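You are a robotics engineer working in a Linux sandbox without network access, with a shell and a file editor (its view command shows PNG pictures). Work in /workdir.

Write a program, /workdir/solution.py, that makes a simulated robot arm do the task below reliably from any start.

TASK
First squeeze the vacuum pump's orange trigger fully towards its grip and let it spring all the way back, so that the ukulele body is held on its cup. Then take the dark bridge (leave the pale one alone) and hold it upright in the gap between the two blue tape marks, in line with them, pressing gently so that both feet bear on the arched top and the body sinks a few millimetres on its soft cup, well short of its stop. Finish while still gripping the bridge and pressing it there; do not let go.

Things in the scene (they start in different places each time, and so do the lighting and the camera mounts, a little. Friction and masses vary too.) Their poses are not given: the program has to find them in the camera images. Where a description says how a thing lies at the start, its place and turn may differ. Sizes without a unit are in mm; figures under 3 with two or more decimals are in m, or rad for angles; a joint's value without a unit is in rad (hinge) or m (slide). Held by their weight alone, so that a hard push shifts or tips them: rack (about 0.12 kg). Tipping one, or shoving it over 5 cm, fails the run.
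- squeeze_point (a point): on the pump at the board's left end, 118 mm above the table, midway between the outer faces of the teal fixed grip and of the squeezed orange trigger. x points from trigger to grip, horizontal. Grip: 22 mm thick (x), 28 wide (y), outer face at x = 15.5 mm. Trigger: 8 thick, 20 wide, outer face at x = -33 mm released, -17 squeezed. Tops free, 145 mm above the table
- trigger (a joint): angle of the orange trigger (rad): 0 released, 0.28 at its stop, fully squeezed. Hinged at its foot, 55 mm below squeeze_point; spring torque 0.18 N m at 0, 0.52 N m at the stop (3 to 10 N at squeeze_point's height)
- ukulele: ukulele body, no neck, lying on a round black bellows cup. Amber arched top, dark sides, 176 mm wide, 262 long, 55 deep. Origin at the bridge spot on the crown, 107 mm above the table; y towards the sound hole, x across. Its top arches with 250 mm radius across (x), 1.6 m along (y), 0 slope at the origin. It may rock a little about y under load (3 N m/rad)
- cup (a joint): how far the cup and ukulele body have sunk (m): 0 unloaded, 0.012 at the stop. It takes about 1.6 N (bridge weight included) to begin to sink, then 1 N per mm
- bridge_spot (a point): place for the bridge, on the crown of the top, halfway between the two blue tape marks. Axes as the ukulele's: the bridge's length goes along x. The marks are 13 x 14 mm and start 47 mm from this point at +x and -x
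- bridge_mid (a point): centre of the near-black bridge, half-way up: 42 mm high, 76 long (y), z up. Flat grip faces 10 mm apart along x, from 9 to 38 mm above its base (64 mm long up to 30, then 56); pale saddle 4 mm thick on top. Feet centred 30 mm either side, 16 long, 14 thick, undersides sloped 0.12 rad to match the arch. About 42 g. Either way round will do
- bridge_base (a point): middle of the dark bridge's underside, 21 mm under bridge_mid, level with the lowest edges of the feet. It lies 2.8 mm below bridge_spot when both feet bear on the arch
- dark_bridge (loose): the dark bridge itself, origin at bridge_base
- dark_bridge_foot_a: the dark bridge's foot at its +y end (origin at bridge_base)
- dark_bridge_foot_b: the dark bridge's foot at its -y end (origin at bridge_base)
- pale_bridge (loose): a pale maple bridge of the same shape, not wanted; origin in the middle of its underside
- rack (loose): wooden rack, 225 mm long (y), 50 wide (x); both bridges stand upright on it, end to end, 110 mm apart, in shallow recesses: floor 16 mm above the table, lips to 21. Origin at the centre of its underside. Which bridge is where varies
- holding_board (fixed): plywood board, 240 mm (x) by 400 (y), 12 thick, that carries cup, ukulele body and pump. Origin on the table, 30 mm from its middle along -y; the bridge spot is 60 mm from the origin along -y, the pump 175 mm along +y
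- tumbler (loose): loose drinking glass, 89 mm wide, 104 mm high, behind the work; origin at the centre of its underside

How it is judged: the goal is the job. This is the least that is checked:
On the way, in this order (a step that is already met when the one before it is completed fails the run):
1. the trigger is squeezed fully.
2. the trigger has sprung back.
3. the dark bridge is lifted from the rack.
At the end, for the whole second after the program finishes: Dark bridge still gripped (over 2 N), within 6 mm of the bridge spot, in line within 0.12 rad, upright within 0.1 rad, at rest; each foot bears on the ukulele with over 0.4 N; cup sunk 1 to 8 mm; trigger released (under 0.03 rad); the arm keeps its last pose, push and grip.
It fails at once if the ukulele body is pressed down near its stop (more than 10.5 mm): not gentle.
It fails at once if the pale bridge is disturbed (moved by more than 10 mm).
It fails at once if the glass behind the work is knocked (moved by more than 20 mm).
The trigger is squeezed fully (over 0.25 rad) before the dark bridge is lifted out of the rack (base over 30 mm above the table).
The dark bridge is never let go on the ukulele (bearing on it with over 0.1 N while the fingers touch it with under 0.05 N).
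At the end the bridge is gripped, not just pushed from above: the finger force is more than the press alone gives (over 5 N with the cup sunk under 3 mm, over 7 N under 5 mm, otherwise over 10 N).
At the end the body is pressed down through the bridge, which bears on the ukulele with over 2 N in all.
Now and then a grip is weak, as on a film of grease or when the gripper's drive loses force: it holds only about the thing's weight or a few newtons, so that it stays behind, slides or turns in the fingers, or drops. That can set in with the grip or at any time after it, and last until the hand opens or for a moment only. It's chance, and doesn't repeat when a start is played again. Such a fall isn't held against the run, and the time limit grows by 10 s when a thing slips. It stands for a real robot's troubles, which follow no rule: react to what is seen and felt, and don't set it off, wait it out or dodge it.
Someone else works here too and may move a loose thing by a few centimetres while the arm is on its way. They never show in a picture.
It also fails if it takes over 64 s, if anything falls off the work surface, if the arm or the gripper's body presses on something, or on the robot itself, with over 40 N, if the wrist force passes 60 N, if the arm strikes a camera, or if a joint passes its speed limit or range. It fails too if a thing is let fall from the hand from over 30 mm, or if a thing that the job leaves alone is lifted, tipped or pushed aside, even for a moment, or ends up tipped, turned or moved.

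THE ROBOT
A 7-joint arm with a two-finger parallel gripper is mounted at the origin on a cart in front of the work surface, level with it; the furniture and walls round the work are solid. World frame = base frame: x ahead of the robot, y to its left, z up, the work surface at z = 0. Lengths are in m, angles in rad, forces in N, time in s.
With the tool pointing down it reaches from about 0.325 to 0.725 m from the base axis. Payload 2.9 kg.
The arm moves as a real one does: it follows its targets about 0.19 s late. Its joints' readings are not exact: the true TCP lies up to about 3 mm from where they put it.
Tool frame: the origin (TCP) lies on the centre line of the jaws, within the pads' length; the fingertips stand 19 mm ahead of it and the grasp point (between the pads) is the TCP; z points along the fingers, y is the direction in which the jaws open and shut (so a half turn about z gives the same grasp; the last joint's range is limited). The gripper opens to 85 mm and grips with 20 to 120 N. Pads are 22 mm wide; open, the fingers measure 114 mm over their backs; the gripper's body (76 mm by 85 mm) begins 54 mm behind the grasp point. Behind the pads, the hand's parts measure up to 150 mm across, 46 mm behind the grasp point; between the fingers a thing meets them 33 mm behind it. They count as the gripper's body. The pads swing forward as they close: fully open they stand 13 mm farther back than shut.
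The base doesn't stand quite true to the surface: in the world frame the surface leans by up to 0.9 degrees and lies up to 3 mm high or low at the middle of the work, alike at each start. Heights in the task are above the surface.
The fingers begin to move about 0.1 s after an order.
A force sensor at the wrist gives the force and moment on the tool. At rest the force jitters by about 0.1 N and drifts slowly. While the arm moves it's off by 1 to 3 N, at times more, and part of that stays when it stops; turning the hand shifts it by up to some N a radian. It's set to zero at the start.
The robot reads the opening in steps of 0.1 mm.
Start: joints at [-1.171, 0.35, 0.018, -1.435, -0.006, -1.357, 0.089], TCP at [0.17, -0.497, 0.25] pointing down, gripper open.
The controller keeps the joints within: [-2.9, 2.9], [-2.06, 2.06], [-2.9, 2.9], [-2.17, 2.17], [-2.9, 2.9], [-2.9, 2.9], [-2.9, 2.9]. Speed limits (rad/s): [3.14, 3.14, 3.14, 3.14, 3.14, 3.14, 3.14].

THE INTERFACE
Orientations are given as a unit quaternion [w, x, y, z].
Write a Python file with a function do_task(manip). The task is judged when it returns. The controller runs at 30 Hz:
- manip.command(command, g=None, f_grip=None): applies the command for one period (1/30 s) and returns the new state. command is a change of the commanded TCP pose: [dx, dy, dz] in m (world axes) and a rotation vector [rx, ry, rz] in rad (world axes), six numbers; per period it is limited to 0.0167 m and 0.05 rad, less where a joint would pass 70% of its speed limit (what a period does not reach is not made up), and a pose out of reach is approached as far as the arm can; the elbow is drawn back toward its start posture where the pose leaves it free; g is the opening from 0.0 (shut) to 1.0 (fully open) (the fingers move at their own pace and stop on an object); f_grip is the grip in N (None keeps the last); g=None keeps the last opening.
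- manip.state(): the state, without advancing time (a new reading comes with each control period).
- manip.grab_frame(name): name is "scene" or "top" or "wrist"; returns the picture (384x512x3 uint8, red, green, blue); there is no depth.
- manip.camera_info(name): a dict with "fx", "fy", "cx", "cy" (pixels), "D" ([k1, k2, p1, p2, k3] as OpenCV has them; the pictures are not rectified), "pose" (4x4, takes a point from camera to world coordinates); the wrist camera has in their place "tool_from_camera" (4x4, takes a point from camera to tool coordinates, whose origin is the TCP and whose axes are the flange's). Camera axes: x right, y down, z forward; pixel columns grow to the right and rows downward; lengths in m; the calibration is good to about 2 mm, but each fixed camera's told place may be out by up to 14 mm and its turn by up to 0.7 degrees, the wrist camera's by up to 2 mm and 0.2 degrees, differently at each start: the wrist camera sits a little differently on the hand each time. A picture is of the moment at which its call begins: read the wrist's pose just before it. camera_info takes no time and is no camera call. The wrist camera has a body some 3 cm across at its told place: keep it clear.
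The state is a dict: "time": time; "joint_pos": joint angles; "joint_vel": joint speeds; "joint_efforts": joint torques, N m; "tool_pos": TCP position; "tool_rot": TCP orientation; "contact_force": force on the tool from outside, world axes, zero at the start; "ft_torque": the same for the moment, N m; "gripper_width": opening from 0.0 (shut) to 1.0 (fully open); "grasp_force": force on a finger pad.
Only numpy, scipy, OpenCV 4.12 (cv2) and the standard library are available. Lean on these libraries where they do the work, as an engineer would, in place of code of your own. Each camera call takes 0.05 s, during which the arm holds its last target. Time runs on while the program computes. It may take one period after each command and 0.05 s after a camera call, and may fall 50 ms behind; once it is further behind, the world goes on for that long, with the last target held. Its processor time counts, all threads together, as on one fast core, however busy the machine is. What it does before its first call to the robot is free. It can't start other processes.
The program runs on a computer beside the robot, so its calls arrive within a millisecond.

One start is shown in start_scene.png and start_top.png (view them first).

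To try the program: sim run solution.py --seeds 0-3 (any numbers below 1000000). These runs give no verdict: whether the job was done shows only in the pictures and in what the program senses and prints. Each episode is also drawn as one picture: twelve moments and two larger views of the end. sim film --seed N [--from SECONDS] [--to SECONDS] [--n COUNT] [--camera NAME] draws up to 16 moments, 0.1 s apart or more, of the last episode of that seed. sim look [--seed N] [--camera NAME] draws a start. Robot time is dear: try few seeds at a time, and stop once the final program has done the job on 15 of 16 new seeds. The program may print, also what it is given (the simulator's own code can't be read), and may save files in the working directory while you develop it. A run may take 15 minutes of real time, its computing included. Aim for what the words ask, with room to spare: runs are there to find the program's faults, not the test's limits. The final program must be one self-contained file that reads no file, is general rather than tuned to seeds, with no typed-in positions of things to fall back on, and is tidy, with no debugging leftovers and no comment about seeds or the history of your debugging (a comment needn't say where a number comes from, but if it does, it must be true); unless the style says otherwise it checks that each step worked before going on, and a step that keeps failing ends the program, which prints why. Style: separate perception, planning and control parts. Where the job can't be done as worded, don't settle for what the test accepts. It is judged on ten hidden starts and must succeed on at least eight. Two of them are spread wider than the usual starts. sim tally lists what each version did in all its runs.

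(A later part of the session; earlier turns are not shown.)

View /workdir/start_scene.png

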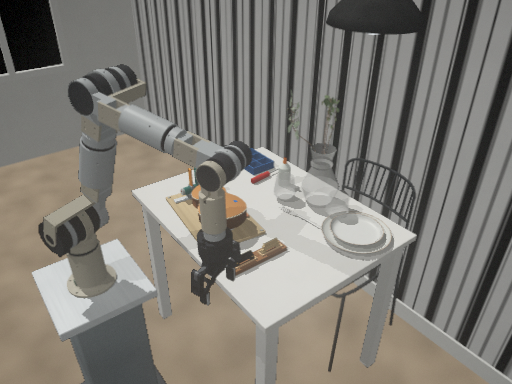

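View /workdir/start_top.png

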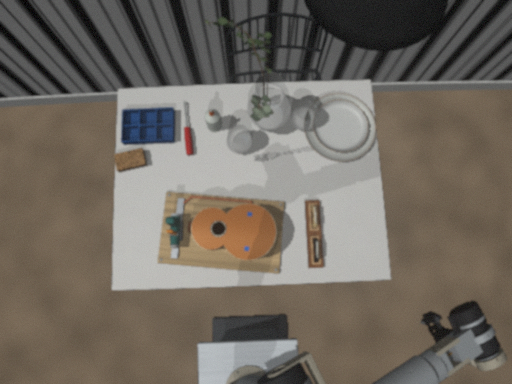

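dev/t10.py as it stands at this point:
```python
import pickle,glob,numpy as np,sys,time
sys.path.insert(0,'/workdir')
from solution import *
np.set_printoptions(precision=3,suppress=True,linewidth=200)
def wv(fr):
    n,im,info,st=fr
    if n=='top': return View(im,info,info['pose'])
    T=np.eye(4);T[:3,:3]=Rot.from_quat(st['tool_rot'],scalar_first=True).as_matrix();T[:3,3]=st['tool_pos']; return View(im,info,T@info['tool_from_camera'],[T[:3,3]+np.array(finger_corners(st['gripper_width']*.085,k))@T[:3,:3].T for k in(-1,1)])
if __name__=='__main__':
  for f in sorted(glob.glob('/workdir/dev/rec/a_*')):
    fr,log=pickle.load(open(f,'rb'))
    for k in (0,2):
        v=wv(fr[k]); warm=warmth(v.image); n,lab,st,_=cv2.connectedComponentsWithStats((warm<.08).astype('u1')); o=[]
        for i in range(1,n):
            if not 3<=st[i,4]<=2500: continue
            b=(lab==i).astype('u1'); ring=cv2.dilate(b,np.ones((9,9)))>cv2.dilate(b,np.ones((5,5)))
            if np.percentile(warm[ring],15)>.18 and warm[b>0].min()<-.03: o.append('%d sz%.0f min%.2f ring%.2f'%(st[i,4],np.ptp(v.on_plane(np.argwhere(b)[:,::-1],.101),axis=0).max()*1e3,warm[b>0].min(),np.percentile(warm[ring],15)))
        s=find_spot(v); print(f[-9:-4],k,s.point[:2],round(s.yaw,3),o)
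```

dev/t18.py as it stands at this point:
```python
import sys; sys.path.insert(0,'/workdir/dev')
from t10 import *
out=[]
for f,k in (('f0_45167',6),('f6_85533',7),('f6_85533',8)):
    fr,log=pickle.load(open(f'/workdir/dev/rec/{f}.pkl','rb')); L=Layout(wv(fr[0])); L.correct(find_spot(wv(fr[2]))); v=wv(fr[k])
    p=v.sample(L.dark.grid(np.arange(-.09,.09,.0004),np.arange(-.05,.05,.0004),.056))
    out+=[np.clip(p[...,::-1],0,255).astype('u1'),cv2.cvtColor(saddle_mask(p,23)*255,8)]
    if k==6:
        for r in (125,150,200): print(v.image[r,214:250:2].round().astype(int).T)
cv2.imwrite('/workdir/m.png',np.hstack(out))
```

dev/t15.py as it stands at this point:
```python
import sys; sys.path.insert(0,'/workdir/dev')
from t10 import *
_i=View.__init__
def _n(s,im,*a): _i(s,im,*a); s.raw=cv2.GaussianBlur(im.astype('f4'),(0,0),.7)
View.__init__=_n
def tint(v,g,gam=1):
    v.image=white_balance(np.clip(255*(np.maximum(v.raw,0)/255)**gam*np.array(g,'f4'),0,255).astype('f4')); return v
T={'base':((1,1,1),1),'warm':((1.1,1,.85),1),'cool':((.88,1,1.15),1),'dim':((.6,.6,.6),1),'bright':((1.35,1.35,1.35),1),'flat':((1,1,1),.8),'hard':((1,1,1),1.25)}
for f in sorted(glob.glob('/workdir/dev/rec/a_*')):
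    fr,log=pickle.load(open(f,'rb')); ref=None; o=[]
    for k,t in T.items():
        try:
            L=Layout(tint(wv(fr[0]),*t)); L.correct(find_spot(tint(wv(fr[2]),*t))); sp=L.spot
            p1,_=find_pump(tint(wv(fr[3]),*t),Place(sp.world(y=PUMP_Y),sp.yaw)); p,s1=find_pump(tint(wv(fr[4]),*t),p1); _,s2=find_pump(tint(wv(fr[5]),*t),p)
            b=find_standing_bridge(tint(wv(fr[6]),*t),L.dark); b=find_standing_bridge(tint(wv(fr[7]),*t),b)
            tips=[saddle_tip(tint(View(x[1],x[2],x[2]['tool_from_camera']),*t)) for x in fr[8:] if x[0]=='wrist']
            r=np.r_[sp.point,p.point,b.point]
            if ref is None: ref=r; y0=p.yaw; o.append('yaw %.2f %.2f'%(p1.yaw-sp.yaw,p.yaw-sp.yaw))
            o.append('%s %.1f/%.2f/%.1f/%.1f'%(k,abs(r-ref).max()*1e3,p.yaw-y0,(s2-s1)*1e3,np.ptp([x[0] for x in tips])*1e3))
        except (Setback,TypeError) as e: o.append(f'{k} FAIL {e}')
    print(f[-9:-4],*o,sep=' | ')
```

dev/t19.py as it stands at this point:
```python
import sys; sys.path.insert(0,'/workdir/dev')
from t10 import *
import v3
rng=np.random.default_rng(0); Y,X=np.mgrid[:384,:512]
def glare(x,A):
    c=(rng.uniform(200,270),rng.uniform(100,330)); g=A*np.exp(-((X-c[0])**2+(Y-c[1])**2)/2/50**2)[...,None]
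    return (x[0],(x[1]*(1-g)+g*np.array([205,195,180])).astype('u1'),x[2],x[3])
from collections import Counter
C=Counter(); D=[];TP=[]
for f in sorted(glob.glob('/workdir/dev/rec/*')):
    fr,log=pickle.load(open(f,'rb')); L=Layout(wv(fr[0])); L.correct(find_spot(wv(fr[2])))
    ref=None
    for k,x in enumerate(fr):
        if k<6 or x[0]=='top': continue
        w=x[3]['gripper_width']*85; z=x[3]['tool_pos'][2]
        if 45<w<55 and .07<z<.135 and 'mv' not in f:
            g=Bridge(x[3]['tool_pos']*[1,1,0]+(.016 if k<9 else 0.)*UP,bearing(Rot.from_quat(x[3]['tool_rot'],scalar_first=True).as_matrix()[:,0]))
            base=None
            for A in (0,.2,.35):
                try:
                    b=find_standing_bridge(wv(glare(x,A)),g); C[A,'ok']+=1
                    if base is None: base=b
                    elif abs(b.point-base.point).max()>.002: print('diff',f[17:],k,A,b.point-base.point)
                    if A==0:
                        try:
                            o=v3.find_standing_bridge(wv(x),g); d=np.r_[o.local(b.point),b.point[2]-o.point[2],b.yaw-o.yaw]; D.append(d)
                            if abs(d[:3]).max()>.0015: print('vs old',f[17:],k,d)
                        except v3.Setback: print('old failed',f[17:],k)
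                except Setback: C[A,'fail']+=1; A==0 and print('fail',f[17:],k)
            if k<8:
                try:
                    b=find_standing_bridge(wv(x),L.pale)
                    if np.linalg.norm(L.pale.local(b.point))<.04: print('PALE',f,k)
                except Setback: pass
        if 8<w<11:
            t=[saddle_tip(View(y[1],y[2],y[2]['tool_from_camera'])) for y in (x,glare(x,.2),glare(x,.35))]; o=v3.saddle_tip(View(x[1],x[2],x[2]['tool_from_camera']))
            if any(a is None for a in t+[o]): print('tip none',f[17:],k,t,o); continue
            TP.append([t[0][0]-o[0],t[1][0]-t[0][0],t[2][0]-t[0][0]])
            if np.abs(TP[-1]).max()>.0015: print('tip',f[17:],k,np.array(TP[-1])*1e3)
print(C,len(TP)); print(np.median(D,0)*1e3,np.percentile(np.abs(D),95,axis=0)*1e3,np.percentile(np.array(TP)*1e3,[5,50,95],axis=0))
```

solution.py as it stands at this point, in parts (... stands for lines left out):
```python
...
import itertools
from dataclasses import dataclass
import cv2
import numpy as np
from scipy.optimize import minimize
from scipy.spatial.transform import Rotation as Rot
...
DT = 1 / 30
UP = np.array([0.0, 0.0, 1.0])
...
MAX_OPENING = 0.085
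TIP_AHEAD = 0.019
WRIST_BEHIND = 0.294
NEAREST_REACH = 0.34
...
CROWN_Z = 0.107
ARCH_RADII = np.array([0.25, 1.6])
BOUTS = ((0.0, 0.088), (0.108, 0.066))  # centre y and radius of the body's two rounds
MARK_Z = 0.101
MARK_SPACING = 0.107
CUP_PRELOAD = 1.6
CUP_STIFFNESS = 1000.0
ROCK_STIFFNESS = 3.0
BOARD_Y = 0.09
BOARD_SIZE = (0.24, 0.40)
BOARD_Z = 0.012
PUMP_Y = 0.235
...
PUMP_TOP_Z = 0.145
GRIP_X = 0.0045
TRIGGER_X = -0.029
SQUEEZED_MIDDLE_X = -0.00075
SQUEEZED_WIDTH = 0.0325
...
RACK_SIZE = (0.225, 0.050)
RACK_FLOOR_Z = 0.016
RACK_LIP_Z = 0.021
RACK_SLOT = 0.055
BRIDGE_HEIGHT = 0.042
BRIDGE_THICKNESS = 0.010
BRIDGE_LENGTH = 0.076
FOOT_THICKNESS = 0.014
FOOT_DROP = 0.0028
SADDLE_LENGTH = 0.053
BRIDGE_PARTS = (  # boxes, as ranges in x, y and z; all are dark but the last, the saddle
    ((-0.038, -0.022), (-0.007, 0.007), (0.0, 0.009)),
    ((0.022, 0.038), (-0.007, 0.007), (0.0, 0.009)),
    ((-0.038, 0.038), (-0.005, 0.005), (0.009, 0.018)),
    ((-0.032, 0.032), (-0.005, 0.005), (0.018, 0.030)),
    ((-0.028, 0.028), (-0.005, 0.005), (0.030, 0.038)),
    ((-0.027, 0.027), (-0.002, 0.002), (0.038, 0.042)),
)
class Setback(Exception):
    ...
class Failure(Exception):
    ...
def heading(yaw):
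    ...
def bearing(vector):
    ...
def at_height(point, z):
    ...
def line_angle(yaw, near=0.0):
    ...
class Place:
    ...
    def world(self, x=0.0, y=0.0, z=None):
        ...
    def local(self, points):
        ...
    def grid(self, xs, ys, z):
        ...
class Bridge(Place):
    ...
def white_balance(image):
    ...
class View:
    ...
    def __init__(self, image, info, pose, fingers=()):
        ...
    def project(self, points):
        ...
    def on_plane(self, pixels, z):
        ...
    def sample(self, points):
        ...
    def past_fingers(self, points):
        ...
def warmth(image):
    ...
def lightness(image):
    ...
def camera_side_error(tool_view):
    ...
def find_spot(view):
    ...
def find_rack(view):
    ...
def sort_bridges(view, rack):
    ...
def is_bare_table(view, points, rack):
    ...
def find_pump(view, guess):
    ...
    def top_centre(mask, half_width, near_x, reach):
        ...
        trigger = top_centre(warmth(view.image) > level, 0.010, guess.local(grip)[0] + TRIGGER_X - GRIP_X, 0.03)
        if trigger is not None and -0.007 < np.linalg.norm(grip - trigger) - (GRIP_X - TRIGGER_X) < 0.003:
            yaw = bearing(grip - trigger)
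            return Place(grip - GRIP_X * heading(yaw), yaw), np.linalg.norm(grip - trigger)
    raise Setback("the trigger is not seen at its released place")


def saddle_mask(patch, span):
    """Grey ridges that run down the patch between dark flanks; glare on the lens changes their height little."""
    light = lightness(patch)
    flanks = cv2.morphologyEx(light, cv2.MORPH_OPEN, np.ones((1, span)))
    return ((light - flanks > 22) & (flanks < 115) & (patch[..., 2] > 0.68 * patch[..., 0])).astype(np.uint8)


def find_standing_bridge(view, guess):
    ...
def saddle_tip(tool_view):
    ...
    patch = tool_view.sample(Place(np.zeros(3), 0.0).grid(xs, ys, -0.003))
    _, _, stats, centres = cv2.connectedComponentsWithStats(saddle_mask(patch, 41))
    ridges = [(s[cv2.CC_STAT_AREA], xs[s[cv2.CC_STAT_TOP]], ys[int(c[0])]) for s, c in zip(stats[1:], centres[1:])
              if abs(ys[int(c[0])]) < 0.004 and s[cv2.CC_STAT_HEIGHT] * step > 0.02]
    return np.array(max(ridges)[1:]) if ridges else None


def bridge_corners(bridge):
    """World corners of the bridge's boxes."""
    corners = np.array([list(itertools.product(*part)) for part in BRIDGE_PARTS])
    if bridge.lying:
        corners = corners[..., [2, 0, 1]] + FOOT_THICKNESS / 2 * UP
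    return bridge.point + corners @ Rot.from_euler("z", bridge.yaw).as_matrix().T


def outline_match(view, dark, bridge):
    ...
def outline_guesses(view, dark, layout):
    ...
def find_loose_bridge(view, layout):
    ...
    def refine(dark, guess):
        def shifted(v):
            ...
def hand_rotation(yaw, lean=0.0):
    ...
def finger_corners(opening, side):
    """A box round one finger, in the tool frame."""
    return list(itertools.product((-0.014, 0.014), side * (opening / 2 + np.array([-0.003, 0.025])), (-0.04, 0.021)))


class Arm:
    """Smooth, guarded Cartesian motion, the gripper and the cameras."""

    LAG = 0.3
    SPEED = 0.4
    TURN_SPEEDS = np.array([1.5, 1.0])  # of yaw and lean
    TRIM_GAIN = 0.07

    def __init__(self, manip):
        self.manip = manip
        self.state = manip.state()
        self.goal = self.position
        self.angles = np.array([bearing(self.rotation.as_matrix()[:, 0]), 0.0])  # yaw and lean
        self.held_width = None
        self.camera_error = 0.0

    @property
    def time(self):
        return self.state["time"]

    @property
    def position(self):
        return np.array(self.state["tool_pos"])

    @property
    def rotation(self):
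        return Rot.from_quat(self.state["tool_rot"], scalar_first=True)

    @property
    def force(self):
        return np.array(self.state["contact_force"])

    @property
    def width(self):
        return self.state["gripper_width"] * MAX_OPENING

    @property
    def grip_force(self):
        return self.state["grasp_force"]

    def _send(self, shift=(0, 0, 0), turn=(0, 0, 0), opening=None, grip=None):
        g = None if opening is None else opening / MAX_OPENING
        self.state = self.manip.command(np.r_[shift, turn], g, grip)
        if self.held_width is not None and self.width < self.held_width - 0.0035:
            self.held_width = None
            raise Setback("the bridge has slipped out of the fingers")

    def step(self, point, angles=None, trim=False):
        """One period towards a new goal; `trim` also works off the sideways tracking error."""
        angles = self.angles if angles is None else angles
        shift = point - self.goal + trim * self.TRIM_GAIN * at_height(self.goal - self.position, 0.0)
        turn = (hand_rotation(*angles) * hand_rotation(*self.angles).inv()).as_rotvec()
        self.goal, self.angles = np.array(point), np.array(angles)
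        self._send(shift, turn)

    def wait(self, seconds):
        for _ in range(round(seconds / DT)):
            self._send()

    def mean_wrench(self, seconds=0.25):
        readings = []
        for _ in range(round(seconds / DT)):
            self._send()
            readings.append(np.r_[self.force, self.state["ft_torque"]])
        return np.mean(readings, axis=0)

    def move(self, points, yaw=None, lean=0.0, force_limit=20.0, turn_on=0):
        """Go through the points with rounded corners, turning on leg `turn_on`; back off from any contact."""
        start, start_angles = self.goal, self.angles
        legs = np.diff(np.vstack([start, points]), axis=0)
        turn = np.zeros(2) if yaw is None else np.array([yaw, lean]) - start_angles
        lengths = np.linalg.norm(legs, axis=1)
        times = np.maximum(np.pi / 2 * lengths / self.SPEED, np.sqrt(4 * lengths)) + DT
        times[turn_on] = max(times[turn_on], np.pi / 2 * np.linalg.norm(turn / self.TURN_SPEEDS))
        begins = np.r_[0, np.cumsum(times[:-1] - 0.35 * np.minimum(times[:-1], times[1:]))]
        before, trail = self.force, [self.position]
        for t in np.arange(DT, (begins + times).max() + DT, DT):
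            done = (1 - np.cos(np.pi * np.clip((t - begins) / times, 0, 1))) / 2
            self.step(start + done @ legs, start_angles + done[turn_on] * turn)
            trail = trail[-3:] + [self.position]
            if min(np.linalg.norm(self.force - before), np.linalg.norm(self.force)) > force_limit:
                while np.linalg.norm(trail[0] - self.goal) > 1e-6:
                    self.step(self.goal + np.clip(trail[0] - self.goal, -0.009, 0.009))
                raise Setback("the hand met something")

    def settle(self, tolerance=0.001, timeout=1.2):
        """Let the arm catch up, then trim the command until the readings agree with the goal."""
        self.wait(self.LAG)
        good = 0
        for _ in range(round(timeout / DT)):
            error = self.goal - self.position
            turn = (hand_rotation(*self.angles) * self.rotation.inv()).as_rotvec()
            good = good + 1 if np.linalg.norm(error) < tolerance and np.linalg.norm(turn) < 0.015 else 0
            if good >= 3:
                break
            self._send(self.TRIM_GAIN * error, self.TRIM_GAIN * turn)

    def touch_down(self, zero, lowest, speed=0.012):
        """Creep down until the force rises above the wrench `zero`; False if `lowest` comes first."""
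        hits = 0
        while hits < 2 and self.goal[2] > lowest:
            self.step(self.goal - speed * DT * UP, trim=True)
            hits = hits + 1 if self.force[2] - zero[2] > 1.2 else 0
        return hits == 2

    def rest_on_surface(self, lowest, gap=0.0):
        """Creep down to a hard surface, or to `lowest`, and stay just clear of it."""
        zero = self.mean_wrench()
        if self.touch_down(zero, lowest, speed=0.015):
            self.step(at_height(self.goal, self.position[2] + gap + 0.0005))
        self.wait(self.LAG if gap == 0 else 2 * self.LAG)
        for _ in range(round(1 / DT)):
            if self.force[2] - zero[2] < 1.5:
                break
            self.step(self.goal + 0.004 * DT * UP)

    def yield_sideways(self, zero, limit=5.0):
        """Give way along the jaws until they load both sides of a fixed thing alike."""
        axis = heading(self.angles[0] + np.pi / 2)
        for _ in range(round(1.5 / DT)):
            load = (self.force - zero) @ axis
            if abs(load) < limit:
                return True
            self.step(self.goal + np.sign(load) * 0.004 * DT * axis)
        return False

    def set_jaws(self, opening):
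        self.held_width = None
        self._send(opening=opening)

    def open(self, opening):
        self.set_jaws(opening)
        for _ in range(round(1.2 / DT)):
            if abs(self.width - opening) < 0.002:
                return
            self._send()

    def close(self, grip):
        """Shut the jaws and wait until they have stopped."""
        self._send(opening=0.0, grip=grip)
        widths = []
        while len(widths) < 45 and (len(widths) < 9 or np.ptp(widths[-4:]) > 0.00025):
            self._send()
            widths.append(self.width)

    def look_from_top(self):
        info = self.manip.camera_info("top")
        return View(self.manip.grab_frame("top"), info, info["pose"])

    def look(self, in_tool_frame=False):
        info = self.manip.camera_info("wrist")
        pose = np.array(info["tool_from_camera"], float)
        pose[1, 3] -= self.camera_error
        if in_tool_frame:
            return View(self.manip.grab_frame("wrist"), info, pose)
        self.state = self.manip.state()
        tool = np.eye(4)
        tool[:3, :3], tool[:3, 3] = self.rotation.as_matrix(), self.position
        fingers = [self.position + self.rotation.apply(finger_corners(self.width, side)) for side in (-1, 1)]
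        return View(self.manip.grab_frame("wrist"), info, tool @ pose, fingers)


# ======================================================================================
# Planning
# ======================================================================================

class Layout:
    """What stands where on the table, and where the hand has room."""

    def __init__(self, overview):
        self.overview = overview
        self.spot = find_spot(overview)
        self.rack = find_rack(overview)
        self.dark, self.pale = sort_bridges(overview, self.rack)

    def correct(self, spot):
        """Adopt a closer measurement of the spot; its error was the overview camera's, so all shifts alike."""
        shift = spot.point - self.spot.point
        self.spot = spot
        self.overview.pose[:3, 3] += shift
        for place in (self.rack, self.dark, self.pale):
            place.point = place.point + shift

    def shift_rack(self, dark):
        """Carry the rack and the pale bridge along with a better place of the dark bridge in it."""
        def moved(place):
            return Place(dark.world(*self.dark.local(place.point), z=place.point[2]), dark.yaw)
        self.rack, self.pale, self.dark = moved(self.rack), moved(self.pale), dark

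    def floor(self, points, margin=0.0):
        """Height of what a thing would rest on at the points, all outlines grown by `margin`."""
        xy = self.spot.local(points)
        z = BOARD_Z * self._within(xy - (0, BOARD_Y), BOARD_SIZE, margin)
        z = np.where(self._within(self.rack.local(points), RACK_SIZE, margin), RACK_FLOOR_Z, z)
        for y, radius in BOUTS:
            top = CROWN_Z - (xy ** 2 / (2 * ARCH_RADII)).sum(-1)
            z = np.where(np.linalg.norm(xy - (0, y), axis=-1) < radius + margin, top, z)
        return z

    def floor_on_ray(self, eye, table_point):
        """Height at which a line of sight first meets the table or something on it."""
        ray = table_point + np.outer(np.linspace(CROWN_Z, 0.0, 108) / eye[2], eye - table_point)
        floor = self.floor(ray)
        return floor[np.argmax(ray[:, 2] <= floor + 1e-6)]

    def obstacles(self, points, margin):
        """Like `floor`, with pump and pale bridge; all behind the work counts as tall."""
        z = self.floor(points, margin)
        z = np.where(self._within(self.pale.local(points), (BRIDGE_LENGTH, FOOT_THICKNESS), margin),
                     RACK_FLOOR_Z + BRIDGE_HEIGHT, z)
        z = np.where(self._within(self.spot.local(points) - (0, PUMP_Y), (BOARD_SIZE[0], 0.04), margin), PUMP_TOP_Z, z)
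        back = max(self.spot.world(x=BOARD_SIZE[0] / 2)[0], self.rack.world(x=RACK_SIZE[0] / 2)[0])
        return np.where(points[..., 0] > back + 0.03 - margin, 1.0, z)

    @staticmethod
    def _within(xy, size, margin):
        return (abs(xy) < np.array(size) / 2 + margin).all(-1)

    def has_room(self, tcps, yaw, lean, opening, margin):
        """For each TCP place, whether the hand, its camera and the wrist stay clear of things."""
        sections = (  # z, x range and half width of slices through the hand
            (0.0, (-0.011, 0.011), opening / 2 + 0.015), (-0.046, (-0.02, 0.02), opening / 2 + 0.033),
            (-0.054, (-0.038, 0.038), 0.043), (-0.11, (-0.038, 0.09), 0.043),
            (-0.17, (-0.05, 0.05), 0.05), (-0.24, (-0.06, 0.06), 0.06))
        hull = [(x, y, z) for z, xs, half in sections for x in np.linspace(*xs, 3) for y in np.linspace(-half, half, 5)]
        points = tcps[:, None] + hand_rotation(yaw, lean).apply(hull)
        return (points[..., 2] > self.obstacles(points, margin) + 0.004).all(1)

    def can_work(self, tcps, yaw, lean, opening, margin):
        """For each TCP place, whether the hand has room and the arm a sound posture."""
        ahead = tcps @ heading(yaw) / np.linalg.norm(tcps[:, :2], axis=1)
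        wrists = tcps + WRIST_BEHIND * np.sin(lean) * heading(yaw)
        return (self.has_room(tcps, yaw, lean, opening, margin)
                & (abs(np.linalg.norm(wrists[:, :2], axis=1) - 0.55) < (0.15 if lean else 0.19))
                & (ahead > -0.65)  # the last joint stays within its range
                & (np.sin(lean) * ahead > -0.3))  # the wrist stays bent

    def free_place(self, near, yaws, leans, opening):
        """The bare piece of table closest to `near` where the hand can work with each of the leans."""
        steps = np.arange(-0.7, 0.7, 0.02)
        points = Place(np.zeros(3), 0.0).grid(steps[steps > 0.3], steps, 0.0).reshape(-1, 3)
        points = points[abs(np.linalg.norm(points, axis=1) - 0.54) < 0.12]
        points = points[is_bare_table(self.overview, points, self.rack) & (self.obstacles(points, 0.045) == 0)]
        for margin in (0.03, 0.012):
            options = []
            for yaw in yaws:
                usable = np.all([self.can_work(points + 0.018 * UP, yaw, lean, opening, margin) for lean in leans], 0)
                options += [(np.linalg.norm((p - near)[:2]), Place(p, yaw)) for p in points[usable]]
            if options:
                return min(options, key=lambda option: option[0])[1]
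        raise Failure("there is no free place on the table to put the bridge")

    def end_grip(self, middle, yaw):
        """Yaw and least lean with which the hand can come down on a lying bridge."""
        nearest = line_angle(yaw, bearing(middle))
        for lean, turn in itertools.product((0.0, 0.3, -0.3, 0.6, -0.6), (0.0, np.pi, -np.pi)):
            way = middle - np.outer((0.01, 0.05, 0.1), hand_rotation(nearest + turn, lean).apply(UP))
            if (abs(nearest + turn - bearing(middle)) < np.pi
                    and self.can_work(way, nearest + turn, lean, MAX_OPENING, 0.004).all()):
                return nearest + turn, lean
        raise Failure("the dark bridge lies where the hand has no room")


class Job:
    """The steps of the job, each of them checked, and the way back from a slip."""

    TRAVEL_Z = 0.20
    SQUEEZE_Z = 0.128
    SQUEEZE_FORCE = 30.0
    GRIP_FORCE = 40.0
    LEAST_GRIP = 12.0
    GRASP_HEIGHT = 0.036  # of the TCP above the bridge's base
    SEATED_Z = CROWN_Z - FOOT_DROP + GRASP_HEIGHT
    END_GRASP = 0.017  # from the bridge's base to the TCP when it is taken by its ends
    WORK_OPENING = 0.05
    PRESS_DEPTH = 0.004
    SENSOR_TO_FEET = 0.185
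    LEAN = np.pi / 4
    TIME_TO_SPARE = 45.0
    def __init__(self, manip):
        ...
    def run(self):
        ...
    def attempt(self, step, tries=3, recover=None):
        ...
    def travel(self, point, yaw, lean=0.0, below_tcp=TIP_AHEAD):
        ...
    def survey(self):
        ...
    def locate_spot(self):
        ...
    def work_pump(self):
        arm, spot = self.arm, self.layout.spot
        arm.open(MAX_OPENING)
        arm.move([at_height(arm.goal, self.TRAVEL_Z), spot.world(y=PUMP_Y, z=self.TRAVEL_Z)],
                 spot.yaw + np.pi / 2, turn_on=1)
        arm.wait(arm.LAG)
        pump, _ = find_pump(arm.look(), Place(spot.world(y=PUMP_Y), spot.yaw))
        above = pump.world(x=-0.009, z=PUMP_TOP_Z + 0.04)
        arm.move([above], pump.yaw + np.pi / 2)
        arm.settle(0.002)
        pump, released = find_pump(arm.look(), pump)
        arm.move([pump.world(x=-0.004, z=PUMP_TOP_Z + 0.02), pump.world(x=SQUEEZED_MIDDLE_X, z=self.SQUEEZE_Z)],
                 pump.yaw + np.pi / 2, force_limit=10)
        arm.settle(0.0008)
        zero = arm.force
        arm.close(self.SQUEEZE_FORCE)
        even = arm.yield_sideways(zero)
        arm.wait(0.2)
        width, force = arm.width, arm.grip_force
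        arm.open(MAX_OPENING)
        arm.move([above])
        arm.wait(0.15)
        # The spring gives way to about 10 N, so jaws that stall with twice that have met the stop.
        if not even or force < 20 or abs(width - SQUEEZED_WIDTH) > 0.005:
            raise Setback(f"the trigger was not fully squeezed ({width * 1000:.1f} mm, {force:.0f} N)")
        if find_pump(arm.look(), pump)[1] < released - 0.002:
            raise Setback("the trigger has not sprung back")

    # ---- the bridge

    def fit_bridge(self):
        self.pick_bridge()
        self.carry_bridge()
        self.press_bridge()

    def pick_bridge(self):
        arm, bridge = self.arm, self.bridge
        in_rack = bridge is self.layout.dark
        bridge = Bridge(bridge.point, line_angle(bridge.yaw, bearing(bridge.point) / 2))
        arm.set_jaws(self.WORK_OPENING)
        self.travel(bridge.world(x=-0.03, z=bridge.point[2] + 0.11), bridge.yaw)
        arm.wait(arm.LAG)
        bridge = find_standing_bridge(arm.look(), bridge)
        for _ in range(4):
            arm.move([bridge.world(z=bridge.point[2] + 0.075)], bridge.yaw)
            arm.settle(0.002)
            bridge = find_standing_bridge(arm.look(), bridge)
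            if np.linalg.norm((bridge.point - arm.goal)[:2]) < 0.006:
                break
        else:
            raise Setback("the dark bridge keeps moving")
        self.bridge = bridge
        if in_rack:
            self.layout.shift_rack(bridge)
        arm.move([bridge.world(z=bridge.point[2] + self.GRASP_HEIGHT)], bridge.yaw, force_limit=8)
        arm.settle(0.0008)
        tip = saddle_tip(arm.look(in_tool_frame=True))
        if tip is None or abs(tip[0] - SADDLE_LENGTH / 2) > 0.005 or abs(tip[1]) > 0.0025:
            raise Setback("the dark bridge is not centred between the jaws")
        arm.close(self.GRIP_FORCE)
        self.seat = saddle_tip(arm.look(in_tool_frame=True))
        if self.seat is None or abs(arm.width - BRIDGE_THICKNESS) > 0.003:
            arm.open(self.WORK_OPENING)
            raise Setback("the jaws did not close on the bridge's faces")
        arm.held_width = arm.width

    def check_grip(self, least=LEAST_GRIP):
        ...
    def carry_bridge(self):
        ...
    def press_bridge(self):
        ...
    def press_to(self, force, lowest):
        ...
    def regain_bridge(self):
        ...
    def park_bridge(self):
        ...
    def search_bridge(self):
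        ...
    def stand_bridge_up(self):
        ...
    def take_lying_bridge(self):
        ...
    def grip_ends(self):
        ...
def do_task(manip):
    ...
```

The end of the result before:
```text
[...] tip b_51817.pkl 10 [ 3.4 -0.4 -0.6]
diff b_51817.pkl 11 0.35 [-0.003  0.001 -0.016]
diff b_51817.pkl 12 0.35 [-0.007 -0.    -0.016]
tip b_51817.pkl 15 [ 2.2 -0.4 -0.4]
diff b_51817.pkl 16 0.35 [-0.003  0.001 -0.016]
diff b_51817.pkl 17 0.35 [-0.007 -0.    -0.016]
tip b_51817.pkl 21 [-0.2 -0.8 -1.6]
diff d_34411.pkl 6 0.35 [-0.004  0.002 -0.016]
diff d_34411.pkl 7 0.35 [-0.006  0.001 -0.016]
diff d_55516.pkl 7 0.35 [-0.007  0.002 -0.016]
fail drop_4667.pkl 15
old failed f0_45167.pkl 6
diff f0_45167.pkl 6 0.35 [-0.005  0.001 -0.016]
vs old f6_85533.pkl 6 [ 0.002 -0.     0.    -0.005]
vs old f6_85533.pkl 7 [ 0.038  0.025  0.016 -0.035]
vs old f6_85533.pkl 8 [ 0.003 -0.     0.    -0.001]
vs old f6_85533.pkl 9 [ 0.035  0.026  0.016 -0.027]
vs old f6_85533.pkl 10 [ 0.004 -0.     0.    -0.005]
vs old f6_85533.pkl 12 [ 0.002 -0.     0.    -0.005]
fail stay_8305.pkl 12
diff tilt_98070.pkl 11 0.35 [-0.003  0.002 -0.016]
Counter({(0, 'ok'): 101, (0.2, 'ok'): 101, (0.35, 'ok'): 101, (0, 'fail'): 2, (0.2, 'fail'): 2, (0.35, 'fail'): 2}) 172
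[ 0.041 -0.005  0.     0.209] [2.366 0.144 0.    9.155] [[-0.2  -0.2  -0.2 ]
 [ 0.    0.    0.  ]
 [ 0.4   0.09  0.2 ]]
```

```bash
cd /workdir; cat > dev/t18.py <<'E'
import sys; sys.path.insert(0,'/workdir/dev')
from t10 import *
out=[]
for f,k in (('f0_45167',6),('f6_85533',6),('f6_85533',8),('b_51817',10),('b_51817',21)):
    fr,log=pickle.load(open(f'/workdir/dev/rec/{f}.pkl','rb')); L=Layout(wv(fr[0])); L.correct(find_spot(wv(fr[2]))); v=wv(fr[k])
    if k<10:
        b=find_standing_bridge(v,L.dark); p=v.sample(b.grid(np.arange(-.06,.06,.0004),np.arange(-.012,.012,.0004),.056)); sp=(23,17)
        o=[np.clip(p[...,::-1],0,255).astype('u1')]+[cv2.cvtColor(saddle_mask(p,s)*255,8) for s in sp]; out+=[cv2.resize(np.hstack(o),(360,600))]
    else:
        v=View(fr[k][1],fr[k][2],fr[k][2]['tool_from_camera']); p=v.sample(Place(np.zeros(3),0.).grid(np.arange(.05,-.02,-.0002),np.arange(-.01,.01,.0002),-.003))
        o=[np.clip(p[...,::-1],0,255).astype('u1')]+[cv2.cvtColor(saddle_mask(p,s)*255,8) for s in (41,33)]; out+=[cv2.resize(np.hstack(o),(360,600))]
cv2.imwrite('/workdir/m.png',np.hstack(out))
E
python3 dev/t18.py
```

View /workdir/m.png

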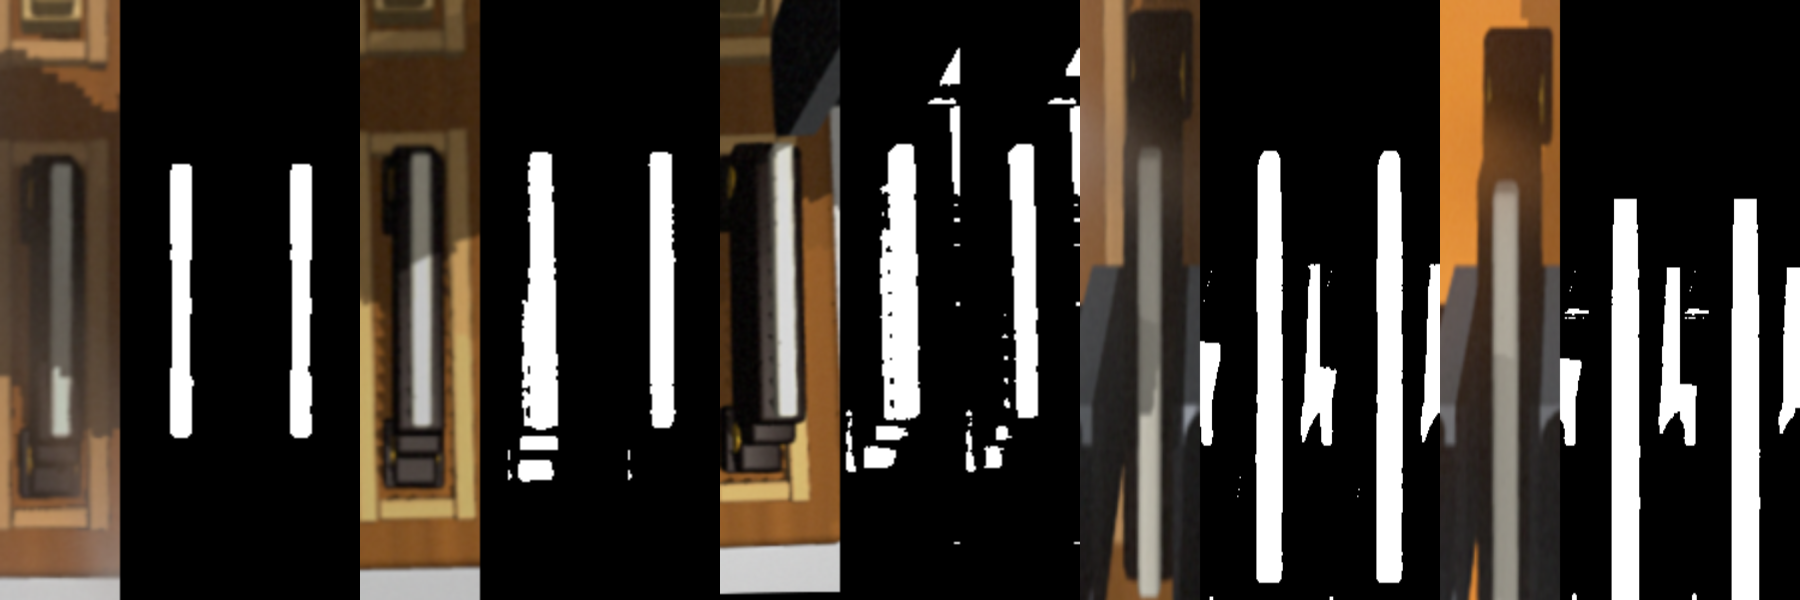

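```bash
cd /workdir; python3 - <<'E'
s=open('solution.py').read()
def rep(a,b):
    global s
    assert s.count(a)==1,(s.count(a),a); s=s.replace(a,b)
i=s.index("def saddle_mask"); j=s.index("def bridge_corners")
s=s[:i]+'''def saddle_ridges(channel, step):
    """Bright ridges no wider than the saddle that run down a patch with pixels of `step`, and their flanks' level."""
    flanks = cv2.morphologyEx(channel, cv2.MORPH_OPEN, np.ones((1, 2 * round(0.0033 / step) + 1)))
    return (channel - flanks > 22).astype(np.uint8), flanks


def find_standing_bridge(view, guess):
    """The upright dark bridge near `guess`, from its grey saddle between dark flanks."""
    step = 0.0004
    saddle_z = guess.point[2] + BRIDGE_HEIGHT - 0.002
    points = guess.grid(np.arange(-0.09, 0.09, step), np.arange(-0.07, 0.07, step), saddle_z)
    patch = view.sample(points)
    ridges, flanks = saddle_ridges(lightness(patch), step)
    ridges &= (flanks < 115) & (patch[..., 2] > 0.68 * patch[..., 0]) & view.past_fingers(points)
    _, labels, stats, _ = cv2.connectedComponentsWithStats(cv2.morphologyEx(ridges, cv2.MORPH_OPEN, np.ones((5, 5))))
    found = []
    for i in np.flatnonzero(stats[1:, cv2.CC_STAT_AREA] > 600) + 1:
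        strip = points[labels == i]
        axis = np.linalg.svd(strip - strip.mean(0), full_matrices=False)[2][0]
        line = Place(strip.mean(0), line_angle(bearing(axis), guess.yaw))
        along = line.local(strip)[:, 0]
        if abs(np.ptp(along) - SADDLE_LENGTH) < 0.009:
            found.append((flanks[labels == i].mean(), Place(line.world(x=(along.min() + along.max()) / 2), line.yaw)))
    if not found:
        raise Setback("the dark bridge is not seen standing")
    _, saddle = min(found, key=lambda item: item[0])
    floor = guess.point[2]
    if floor < RACK_LIP_Z:  # clearly wood, or clearly none, beside it tells the rack from the bare table
        beside = view.sample(saddle.grid(np.linspace(-0.03, 0.03, 13), np.array([-0.018, 0.018]), floor))
        wood = np.median(warmth(beside), axis=0)
        floor = RACK_FLOOR_Z if wood.min() > 0.2 else 0.0 if wood.max() < 0.07 else floor
    centre = view.on_plane(view.project(saddle.point), saddle_z + floor - guess.point[2])[0]
    return Bridge(at_height(centre, floor), saddle.yaw)


def saddle_tip(tool_view):
    """Apparent tool x and y of the saddle's front end between the jaws; None if it is not there."""
    step = 0.0002
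    xs, ys = np.arange(0.05, -0.02, -step), np.arange(-0.010, 0.010, step)
    blue = tool_view.sample(Place(np.zeros(3), 0.0).grid(xs, ys, -0.003))[..., 2]
    ridges = cv2.morphologyEx(saddle_ridges(blue, step)[0], cv2.MORPH_OPEN, np.ones((7, 7)))
    _, _, stats, centres = cv2.connectedComponentsWithStats(ridges)
    found = [(s[cv2.CC_STAT_AREA], xs[s[cv2.CC_STAT_TOP]], ys[int(c[0])]) for s, c in zip(stats[1:], centres[1:])
             if abs(ys[int(c[0])]) < 0.004 and s[cv2.CC_STAT_HEIGHT] * step > 0.02]
    return np.array(max(found)[1:]) if found else None


'''+s[j:]
open('solution.py','w').write(s)
E
python3 dev/t19.py; sed -i 's/def _n(s,im,\*a)/def _n(s,im,*a)/' dev/t15.py; sed -i "s#rec/a_\*#rec/[abf]*#" dev/t15.py; python3 dev/t15.py 2>&1| cut -c1-230; awk 'length>120' solution.py
```

```text
vs old b_51817.pkl 7 [ 0.002 -0.     0.    -0.002]
tip b_51817.pkl 10 [ 3.4  0.  -0.2]
diff b_51817.pkl 11 0.35 [-0.003  0.001 -0.016]
diff b_51817.pkl 12 0.35 [-0.007 -0.    -0.016]
tip b_51817.pkl 15 [2.2 0.  0. ]
diff b_51817.pkl 16 0.35 [-0.003  0.001 -0.016]
diff b_51817.pkl 17 0.35 [-0.007 -0.    -0.016]
tip b_51817.pkl 21 [2. 0. 0.]
tip b_51817.pkl 22 [1.8 0.  0. ]
fail drop_4667.pkl 15
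old failed f0_45167.pkl 6
vs old f6_85533.pkl 7 [ 0.037  0.025  0.016 -0.034]
vs old f6_85533.pkl 8 [0.002 0.001 0.    0.017]
vs old f6_85533.pkl 9 [ 0.035  0.026  0.016 -0.028]
vs old f6_85533.pkl 10 [ 0.006 -0.004  0.016  0.03 ]
Counter({(0, 'ok'): 102, (0.2, 'ok'): 102, (0.35, 'ok'): 101, (0.35, 'fail'): 2, (0, 'fail'): 1, (0.2, 'fail'): 1}) 172
[-0.06   0.009  0.     0.674] [1.373 0.246 0.    9.843] [[-0.2 -0.2 -0.2]
 [ 0.   0.   0. ]
 [ 0.8  0.   0. ]]
_1442 | yaw -0.02 -0.03 | base 0.0/0.00/-0.2/0.2 | warm 0.0/0.00/-0.2/0.2 | cool 0.0/0.00/-0.2/0.2 | dim 0.2/0.00/-0.4/0.2 | bright 0.2/0.00/-0.2/0.0 | flat 0.1/0.00/-0.2/0.0 | hard 0.3/0.00/-0.2/0.0
34411 | yaw -0.03 -0.05 | base 0.0/0.00/-0.1/0.2 | warm 0.0/-0.00/-0.1/0.2 | cool 0.0/0.00/-0.1/0.2 | dim 0.1/-0.00/-0.1/0.0 | bright 0.1/0.00/-0.1/0.0 | flat 0.1/-0.00/-0.1/0.0 | hard 0.0/0.00/-0.1/0.0
35321 | yaw -0.05 -0.05 | base 0.0/0.00/-0.1/0.2 | warm 0.1/0.00/-0.1/0.2 | cool 0.1/0.00/-0.1/0.2 | dim 0.2/0.00/-0.1/0.0 | bright 0.4/-0.00/-0.1/0.0 | flat 0.3/-0.00/-0.1/0.2 | hard 0.3/0.01/-0.1/0.0
_4667 | yaw -0.08 -0.07 | base 0.0/0.00/-0.1/1.0 | warm 0.4/0.00/-0.1/1.0 | cool 0.0/-0.00/-0.1/1.0 | dim 0.6/0.00/-0.0/1.2 | bright 0.0/0.00/-0.2/1.0 | flat 0.2/-0.00/-0.0/1.0 | hard 0.3/0.00/-0.2/1.0
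53709 | yaw 0.04 0.02 | base 0.0/0.00/-0.2/0.2 | warm 0.0/0.00/-0.2/0.2 | cool 0.0/0.00/-0.2/0.2 | dim 0.1/0.00/-0.2/0.2 | bright 0.2/0.01/-0.2/0.2 | flat 0.3/0.00/-0.2/0.2 | hard FAIL the dark bridge is not seen standing
55374 | yaw 0.10 0.09 | base 0.0/0.00/-0.1/0.0 | warm 0.0/0.00/-0.1/0.0 | cool 0.0/0.00/-0.1/0.0 | dim 0.4/-0.01/-0.2/0.0 | bright 0.4/0.00/-0.1/0.0 | flat 0.4/-0.01/-0.1/0.0 | hard 0.4/0.00/-0.0/0.2
55516 | yaw 0.10 0.10 | base 0.0/0.00/-0.3/0.2 | warm 0.0/0.00/-0.3/0.2 | cool 0.0/-0.00/-0.3/0.2 | dim 0.1/0.00/-0.2/0.2 | bright 0.2/-0.00/-0.2/0.0 | flat 0.1/0.00/-0.2/0.0 | hard 0.1/-0.00/-0.2/0.0
66722 | yaw -0.07 -0.07 | base 0.0/0.00/-0.0/0.2 | warm 0.0/0.00/-0.1/0.2 | cool 0.0/-0.00/0.0/0.2 | dim 0.8/-0.00/0.1/0.2 | bright 0.1/-0.00/0.1/0.0 | flat 0.1/-0.00/0.0/0.0 | hard 0.4/0.01/-0.1/0.0
69869 | yaw -0.05 -0.05 | base 0.0/0.00/0.0/0.0 | warm 0.0/0.00/0.0/0.0 | cool 0.0/0.00/0.0/0.0 | dim 0.4/0.02/-0.1/0.2 | bright 0.4/-0.00/0.1/0.2 | flat 0.3/-0.00/-0.2/0.2 | hard 0.1/0.00/0.0/0.2
_8305 | yaw -0.01 0.01 | base 0.0/0.00/0.4/0.0 | warm 0.0/0.00/0.4/0.0 | cool 0.0/0.00/0.4/0.0 | dim 0.4/0.00/0.1/0.0 | bright 0.6/0.00/0.2/0.0 | flat 0.3/0.00/0.0/0.0 | hard 0.1/-0.00/0.2/0.0
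93087 | yaw 0.12 0.13 | base 0.0/0.00/0.2/0.2 | warm 0.0/0.00/0.2/0.2 | cool 0.0/0.00/0.2/0.2 | dim 0.4/-0.00/0.5/0.4 | bright 0.1/0.00/-0.0/0.4 | flat 0.1/-0.00/0.5/0.2 | hard 0.1/0.00/0.0/0.2
98070 | yaw 0.10 0.11 | base 0.0/0.00/0.1/0.0 | warm 0.0/-0.00/0.1/0.0 | cool 0.0/0.00/0.1/0.0 | dim 0.6/-0.00/-0.1/0.2 | bright 0.2/0.01/-0.2/0.0 | flat 0.2/-0.01/-0.1/0.0 | hard 0.4/-0.00/-0.0/0.0
38148 | yaw 0.01 0.02 | base 0.0/0.00/0.1/0.2 | warm 0.0/-0.00/0.1/0.2 | cool 0.0/-0.00/0.1/0.2 | dim 0.3/-0.02/-0.0/0.4 | bright 0.2/0.00/0.2/0.4 | flat 0.1/-0.02/-0.1/0.4 | hard 0.0/0.00/-0.0/0.2
39591 | yaw 0.10 0.08 | base 0.0/0.00/0.0/0.2 | warm 0.0/0.00/-0.0/0.2 | cool 0.0/0.00/0.0/0.2 | dim 0.1/0.00/-0.1/0.2 | bright 0.4/0.00/0.0/0.0 | flat 0.4/0.00/-0.1/0.0 | hard 0.1/-0.00/0.0/0.0
43714 | yaw 0.14 0.14 | base 0.0/0.00/-0.2/0.4 | warm 0.0/0.00/-0.2/0.4 | cool 0.0/0.00/-0.2/0.4 | dim 0.1/0.00/-0.2/0.4 | bright 0.2/0.00/-0.2/0.4 | flat 0.1/0.00/-0.2/0.4 | hard 0.1/0.02/-0.2/0.2
51817 | yaw -0.03 -0.03 | base FAIL 'NoneType' object is not subscriptable | warm FAIL 'NoneType' object is not subscriptable | cool FAIL 'NoneType' object is not subscriptable | dim FAIL 'NoneType' object is not subscriptable | b
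62942 | yaw 0.02 0.02 | base 0.0/0.00/0.0/0.2 | warm 0.1/-0.00/-0.0/0.4 | cool 0.0/-0.00/0.0/0.2 | dim 0.8/-0.00/-0.2/0.4 | bright 0.2/-0.00/0.0/0.2 | flat 0.1/-0.02/0.0/0.2 | hard 0.3/0.00/0.0/0.4
_7053 | yaw 0.03 0.03 | base 0.0/0.00/0.0/0.2 | warm 0.0/-0.00/0.0/0.2 | cool 0.0/-0.00/0.0/0.2 | dim 0.2/-0.00/0.1/0.2 | bright 0.3/-0.00/-0.1/0.2 | flat FAIL the dark bridge is not seen standing | hard 0.1/0.01/-0.1/0.2
91893 | yaw 0.07 0.05 | base 0.0/0.00/0.2/0.2 | warm 0.0/0.00/0.2/0.2 | cool 0.0/0.00/0.2/0.2 | dim 0.2/0.00/0.1/0.2 | bright 0.0/0.00/0.2/0.0 | flat 0.0/0.00/-0.1/0.0 | hard 0.1/0.00/0.1/0.2
95412 | yaw 0.12 0.14 | base 0.0/0.00/0.1/0.2 | warm 0.0/0.00/0.1/0.2 | cool 0.0/0.00/0.1/0.2 | dim 0.2/-0.00/-0.2/0.4 | bright 0.1/0.00/-0.0/0.4 | flat 0.2/0.00/0.1/0.4 | hard 0.2/0.00/-0.1/0.4
Traceback (most recent call last):
  File "/workdir/dev/t15.py", line 19, in <module>
    o.append('%s %.1f/%.2f/%.1f/%.1f'%(k,abs(r-ref).max()*1e3,p.yaw-y0,(s2-s1)*1e3,np.ptp([x[0] for x in tips])*1e3))
                                                                                   ~~~~~~^^^^^^^^^^^^^^^^^^^^^^
ValueError: zero-size array to reduction operation maximum which has no identity
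```

```bash
cd /workdir; python3 - <<'E'
s=open('solution.py').read()
def rep(a,b):
    global s
    assert s.count(a)==1,(s.count(a),a); s=s.replace(a,b)
i=s.index("    def pick_bridge"); j=s.index("        arm.settle(0.0008)\n        tip = saddle_tip")
s=s[:i]+'''    def sight_bridge(self, guess):
        """Look at the standing bridge from one place after another until two sightings agree."""
        arm = self.arm
        bridge = Bridge(guess.point, line_angle(guess.yaw, bearing(guess.point) / 2))
        seen, misses = False, 0
        for number, (x, z) in enumerate(self.VIEWPOINTS):
            viewpoint = bridge.world(x=x, z=bridge.point[2] + z)
            if number == 0:
                self.travel(viewpoint, bridge.yaw)
            else:
                arm.move([viewpoint], bridge.yaw)
            arm.settle(0.003, timeout=0.4)
            try:
                sighting = find_standing_bridge(arm.look(), bridge)
            except Setback:
                misses += 1
                if misses == 3 and not seen:
                    raise
                continue
            if seen and np.linalg.norm(sighting.point - bridge.point) < 0.004:
                return sighting
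            bridge, seen = sighting, True
        raise Setback("the sightings of the dark bridge do not agree")

    def pick_bridge(self):
        arm = self.arm
        in_rack = self.bridge is self.layout.dark
        arm.set_jaws(self.WORK_OPENING)
        self.bridge = bridge = self.sight_bridge(self.bridge)
        if in_rack and bridge.point[2] > 0:
            self.layout.shift_rack(bridge)
        arm.move([bridge.world(z=bridge.point[2] + z) for z in (0.072, self.GRASP_HEIGHT)], bridge.yaw, force_limit=8)
'''+s[j:]
rep("    PRESS_DEPTH =","    VIEWPOINTS = ((-0.03, 0.11), (0.0, 0.075), (-0.055, 0.1), (0.0, 0.12), (-0.025, 0.08), (0.0, 0.075))  # x, z\n    PRESS_DEPTH =")
rep("""    ridges, flanks = saddle_ridges(lightness(patch), step)
    ridges &= (flanks < 115) & (patch[..., 2] > 0.68 * patch[..., 0]) & view.past_fingers(points)
""","""    ridges, flanks = saddle_ridges(lightness(patch), step)
    ridges &= (flanks < 115) & (patch[..., 2] > 0.68 * patch[..., 0]) & view.past_fingers(points)
""")
open('solution.py','w').write(s)
E
cat > dev/t20.py <<'E'
import sys; sys.path.insert(0,'/workdir/dev')
from t10 import *
out=[]
for f,gam in (('a_53709',1.25),('b_7053',.8)):
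  fr,log=pickle.load(open(f'/workdir/dev/rec/{f}.pkl','rb')); L=Layout(wv(fr[0])); L.correct(find_spot(wv(fr[2])))
  for k in (6,7):
    x=fr[k]; b=find_standing_bridge(wv(x),L.dark); v=wv((x[0],255*(x[1]/255.)**gam,x[2],x[3]))
    p=v.sample(b.grid(np.arange(-.05,.05,.0004),np.arange(-.012,.012,.0004),.056)); r,fl=saddle_ridges(lightness(p),.0004)
    out+=[np.clip(p[...,::-1],0,255).astype('u1')]+[cv2.cvtColor(m.astype('u1')*255,8) for m in (r,fl<115,p[...,2]>.68*p[...,0])]
cv2.imwrite('/workdir/m.png',cv2.resize(np.hstack(out),None,fx=1.7,fy=2))
E
python3 dev/t20.py
```

View /workdir/m.png

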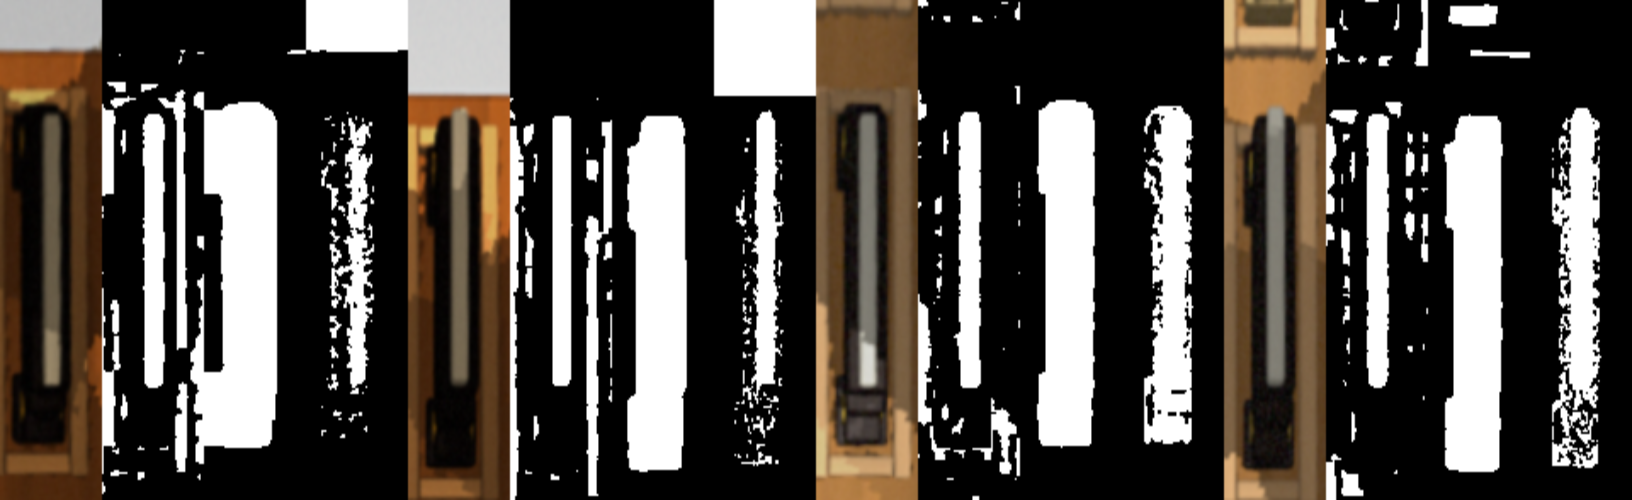

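```bash
cd /workdir; sed -i 's/patch\[..., 2\] > 0.68 \* patch/patch[..., 2] > 0.55 * patch/' solution.py; cat > dev/t21.py <<'E'
import sys; sys.path.insert(0,'/workdir/dev')
from t10 import *
seen=set()
for f in sorted(glob.glob('/workdir/dev/rec/*')):
    k=f.split('_')[-1]
    if k in seen: continue
    seen.add(k); fr,log=pickle.load(open(f,'rb')); o=[]
    for gam in (1,.8):
        x=fr[0]; v=wv((x[0],255*(x[1]/255.)**gam,x[2],x[3])); L=Layout(v)
        xs, ys = np.linspace(-0.03, 0.03, 13), np.linspace(-0.006, 0.006, 5)
        o.append([round(v.sample(s.grid(xs,ys,.036))[...,0].mean()) for s in (L.dark,L.pale)]); L.correct(find_spot(wv(fr[2])))
        try: o.append((L.dark.local(find_standing_bridge(wv(fr[6]),L.dark).point)*1e3).round())
        except Setback: o.append('miss')
    print(k,*o)
E
python3 dev/t21.py; python3 dev/t19.py | tail -12; sed -i 's#rec/\[abf\]\*#rec/[ab]*#' dev/t15.py; python3 dev/t15.py | grep -o '.\{10\}FAIL the.*'
```

```text
1442.pkl [101, 143] [ 2. -1.] [120, 159] [ 2. -2.]
34411.pkl [98, 137] [-2.  4.] [117, 153] [-1.  4.]
35321.pkl [68, 122] [2. 2.] [87, 140] [2. 2.]
4667.pkl [91, 129] [1. 4.] [109, 144] [2. 4.]
53709.pkl [90, 137] [2. 1.] [108, 153] [2. 1.]
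55374.pkl [93, 132] [-4. -0.] [113, 149] [-4. -0.]
55516.pkl [64, 100] [-4.  1.] [81, 116] [-4.  1.]
66722.pkl [87, 126] [ 2. -1.] [104, 141] [ 1. -2.]
69869.pkl [89, 129] [ 1. -0.] [104, 140] [1. 0.]
8305.pkl [85, 116] [-3.  4.] [102, 131] [-2.  4.]
93087.pkl [93, 135] [1. 2.] [109, 149] [1. 1.]
98070.pkl [91, 124] [ 3. -1.] [105, 138] [ 3. -2.]
38148.pkl [81, 125] [-1. -2.] [96, 140] [-1. -2.]
39591.pkl [95, 139] [-3. -0.] [112, 153] [-3. -1.]
43714.pkl [86, 123] [-1. -0.] [104, 139] [-1. -1.]
51817.pkl [57, 129] [1. 0.] [73, 143] [ 1. -1.]
62942.pkl [77, 124] [-1.  0.] [93, 139] [-1.  0.]
7053.pkl [78, 125] [ 3. -1.] [172, 186] miss
91893.pkl [100, 138] [-2.  2.] [120, 155] [-2.  2.]
95412.pkl [99, 138] [1. 1.] [113, 146] [3. 0.]
45167.pkl [70, 107] [-0.  3.] [89, 125] [-0.  3.]
tip b_51817.pkl 21 [2. 0. 0.]
tip b_51817.pkl 22 [1.8 0.  0. ]
fail drop_4667.pkl 15
old failed f0_45167.pkl 6
vs old f6_85533.pkl 7 [ 0.037  0.025  0.016 -0.034]
vs old f6_85533.pkl 8 [0.002 0.001 0.    0.017]
vs old f6_85533.pkl 9 [ 0.035  0.026  0.016 -0.028]
vs old f6_85533.pkl 10 [ 0.006 -0.004  0.016  0.03 ]
Counter({(0, 'ok'): 102, (0.2, 'ok'): 102, (0.35, 'ok'): 101, (0.35, 'fail'): 2, (0, 'fail'): 1, (0.2, 'fail'): 1}) 172
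[-0.06   0.009  0.     0.578] [1.373 0.246 0.    9.843] [[-0.2 -0.2 -0.2]
 [ 0.   0.   0. ]
 [ 0.8  0.   0. ]]
.2 | flat FAIL the dark bridge is not seen standing | hard 0.1/0.01/-0.1/0.2
Traceback (most recent call last):
  File "/workdir/dev/t21.py", line 9, in <module>
    x=fr[0]; v=wv((x[0],255*(x[1]/255.)**gam,x[2],x[3])); L=Layout(v)
                                                            ~~~~~~^^^
  File "/workdir/solution.py", line 573, in __init__
    self.rack = find_rack(overview)
                ~~~~~~~~~^^^^^^^^^^
  File "/workdir/solution.py", line 225, in find_rack
    raise Setback("the rack is not seen")
solution.Setback: the rack is not seen
```

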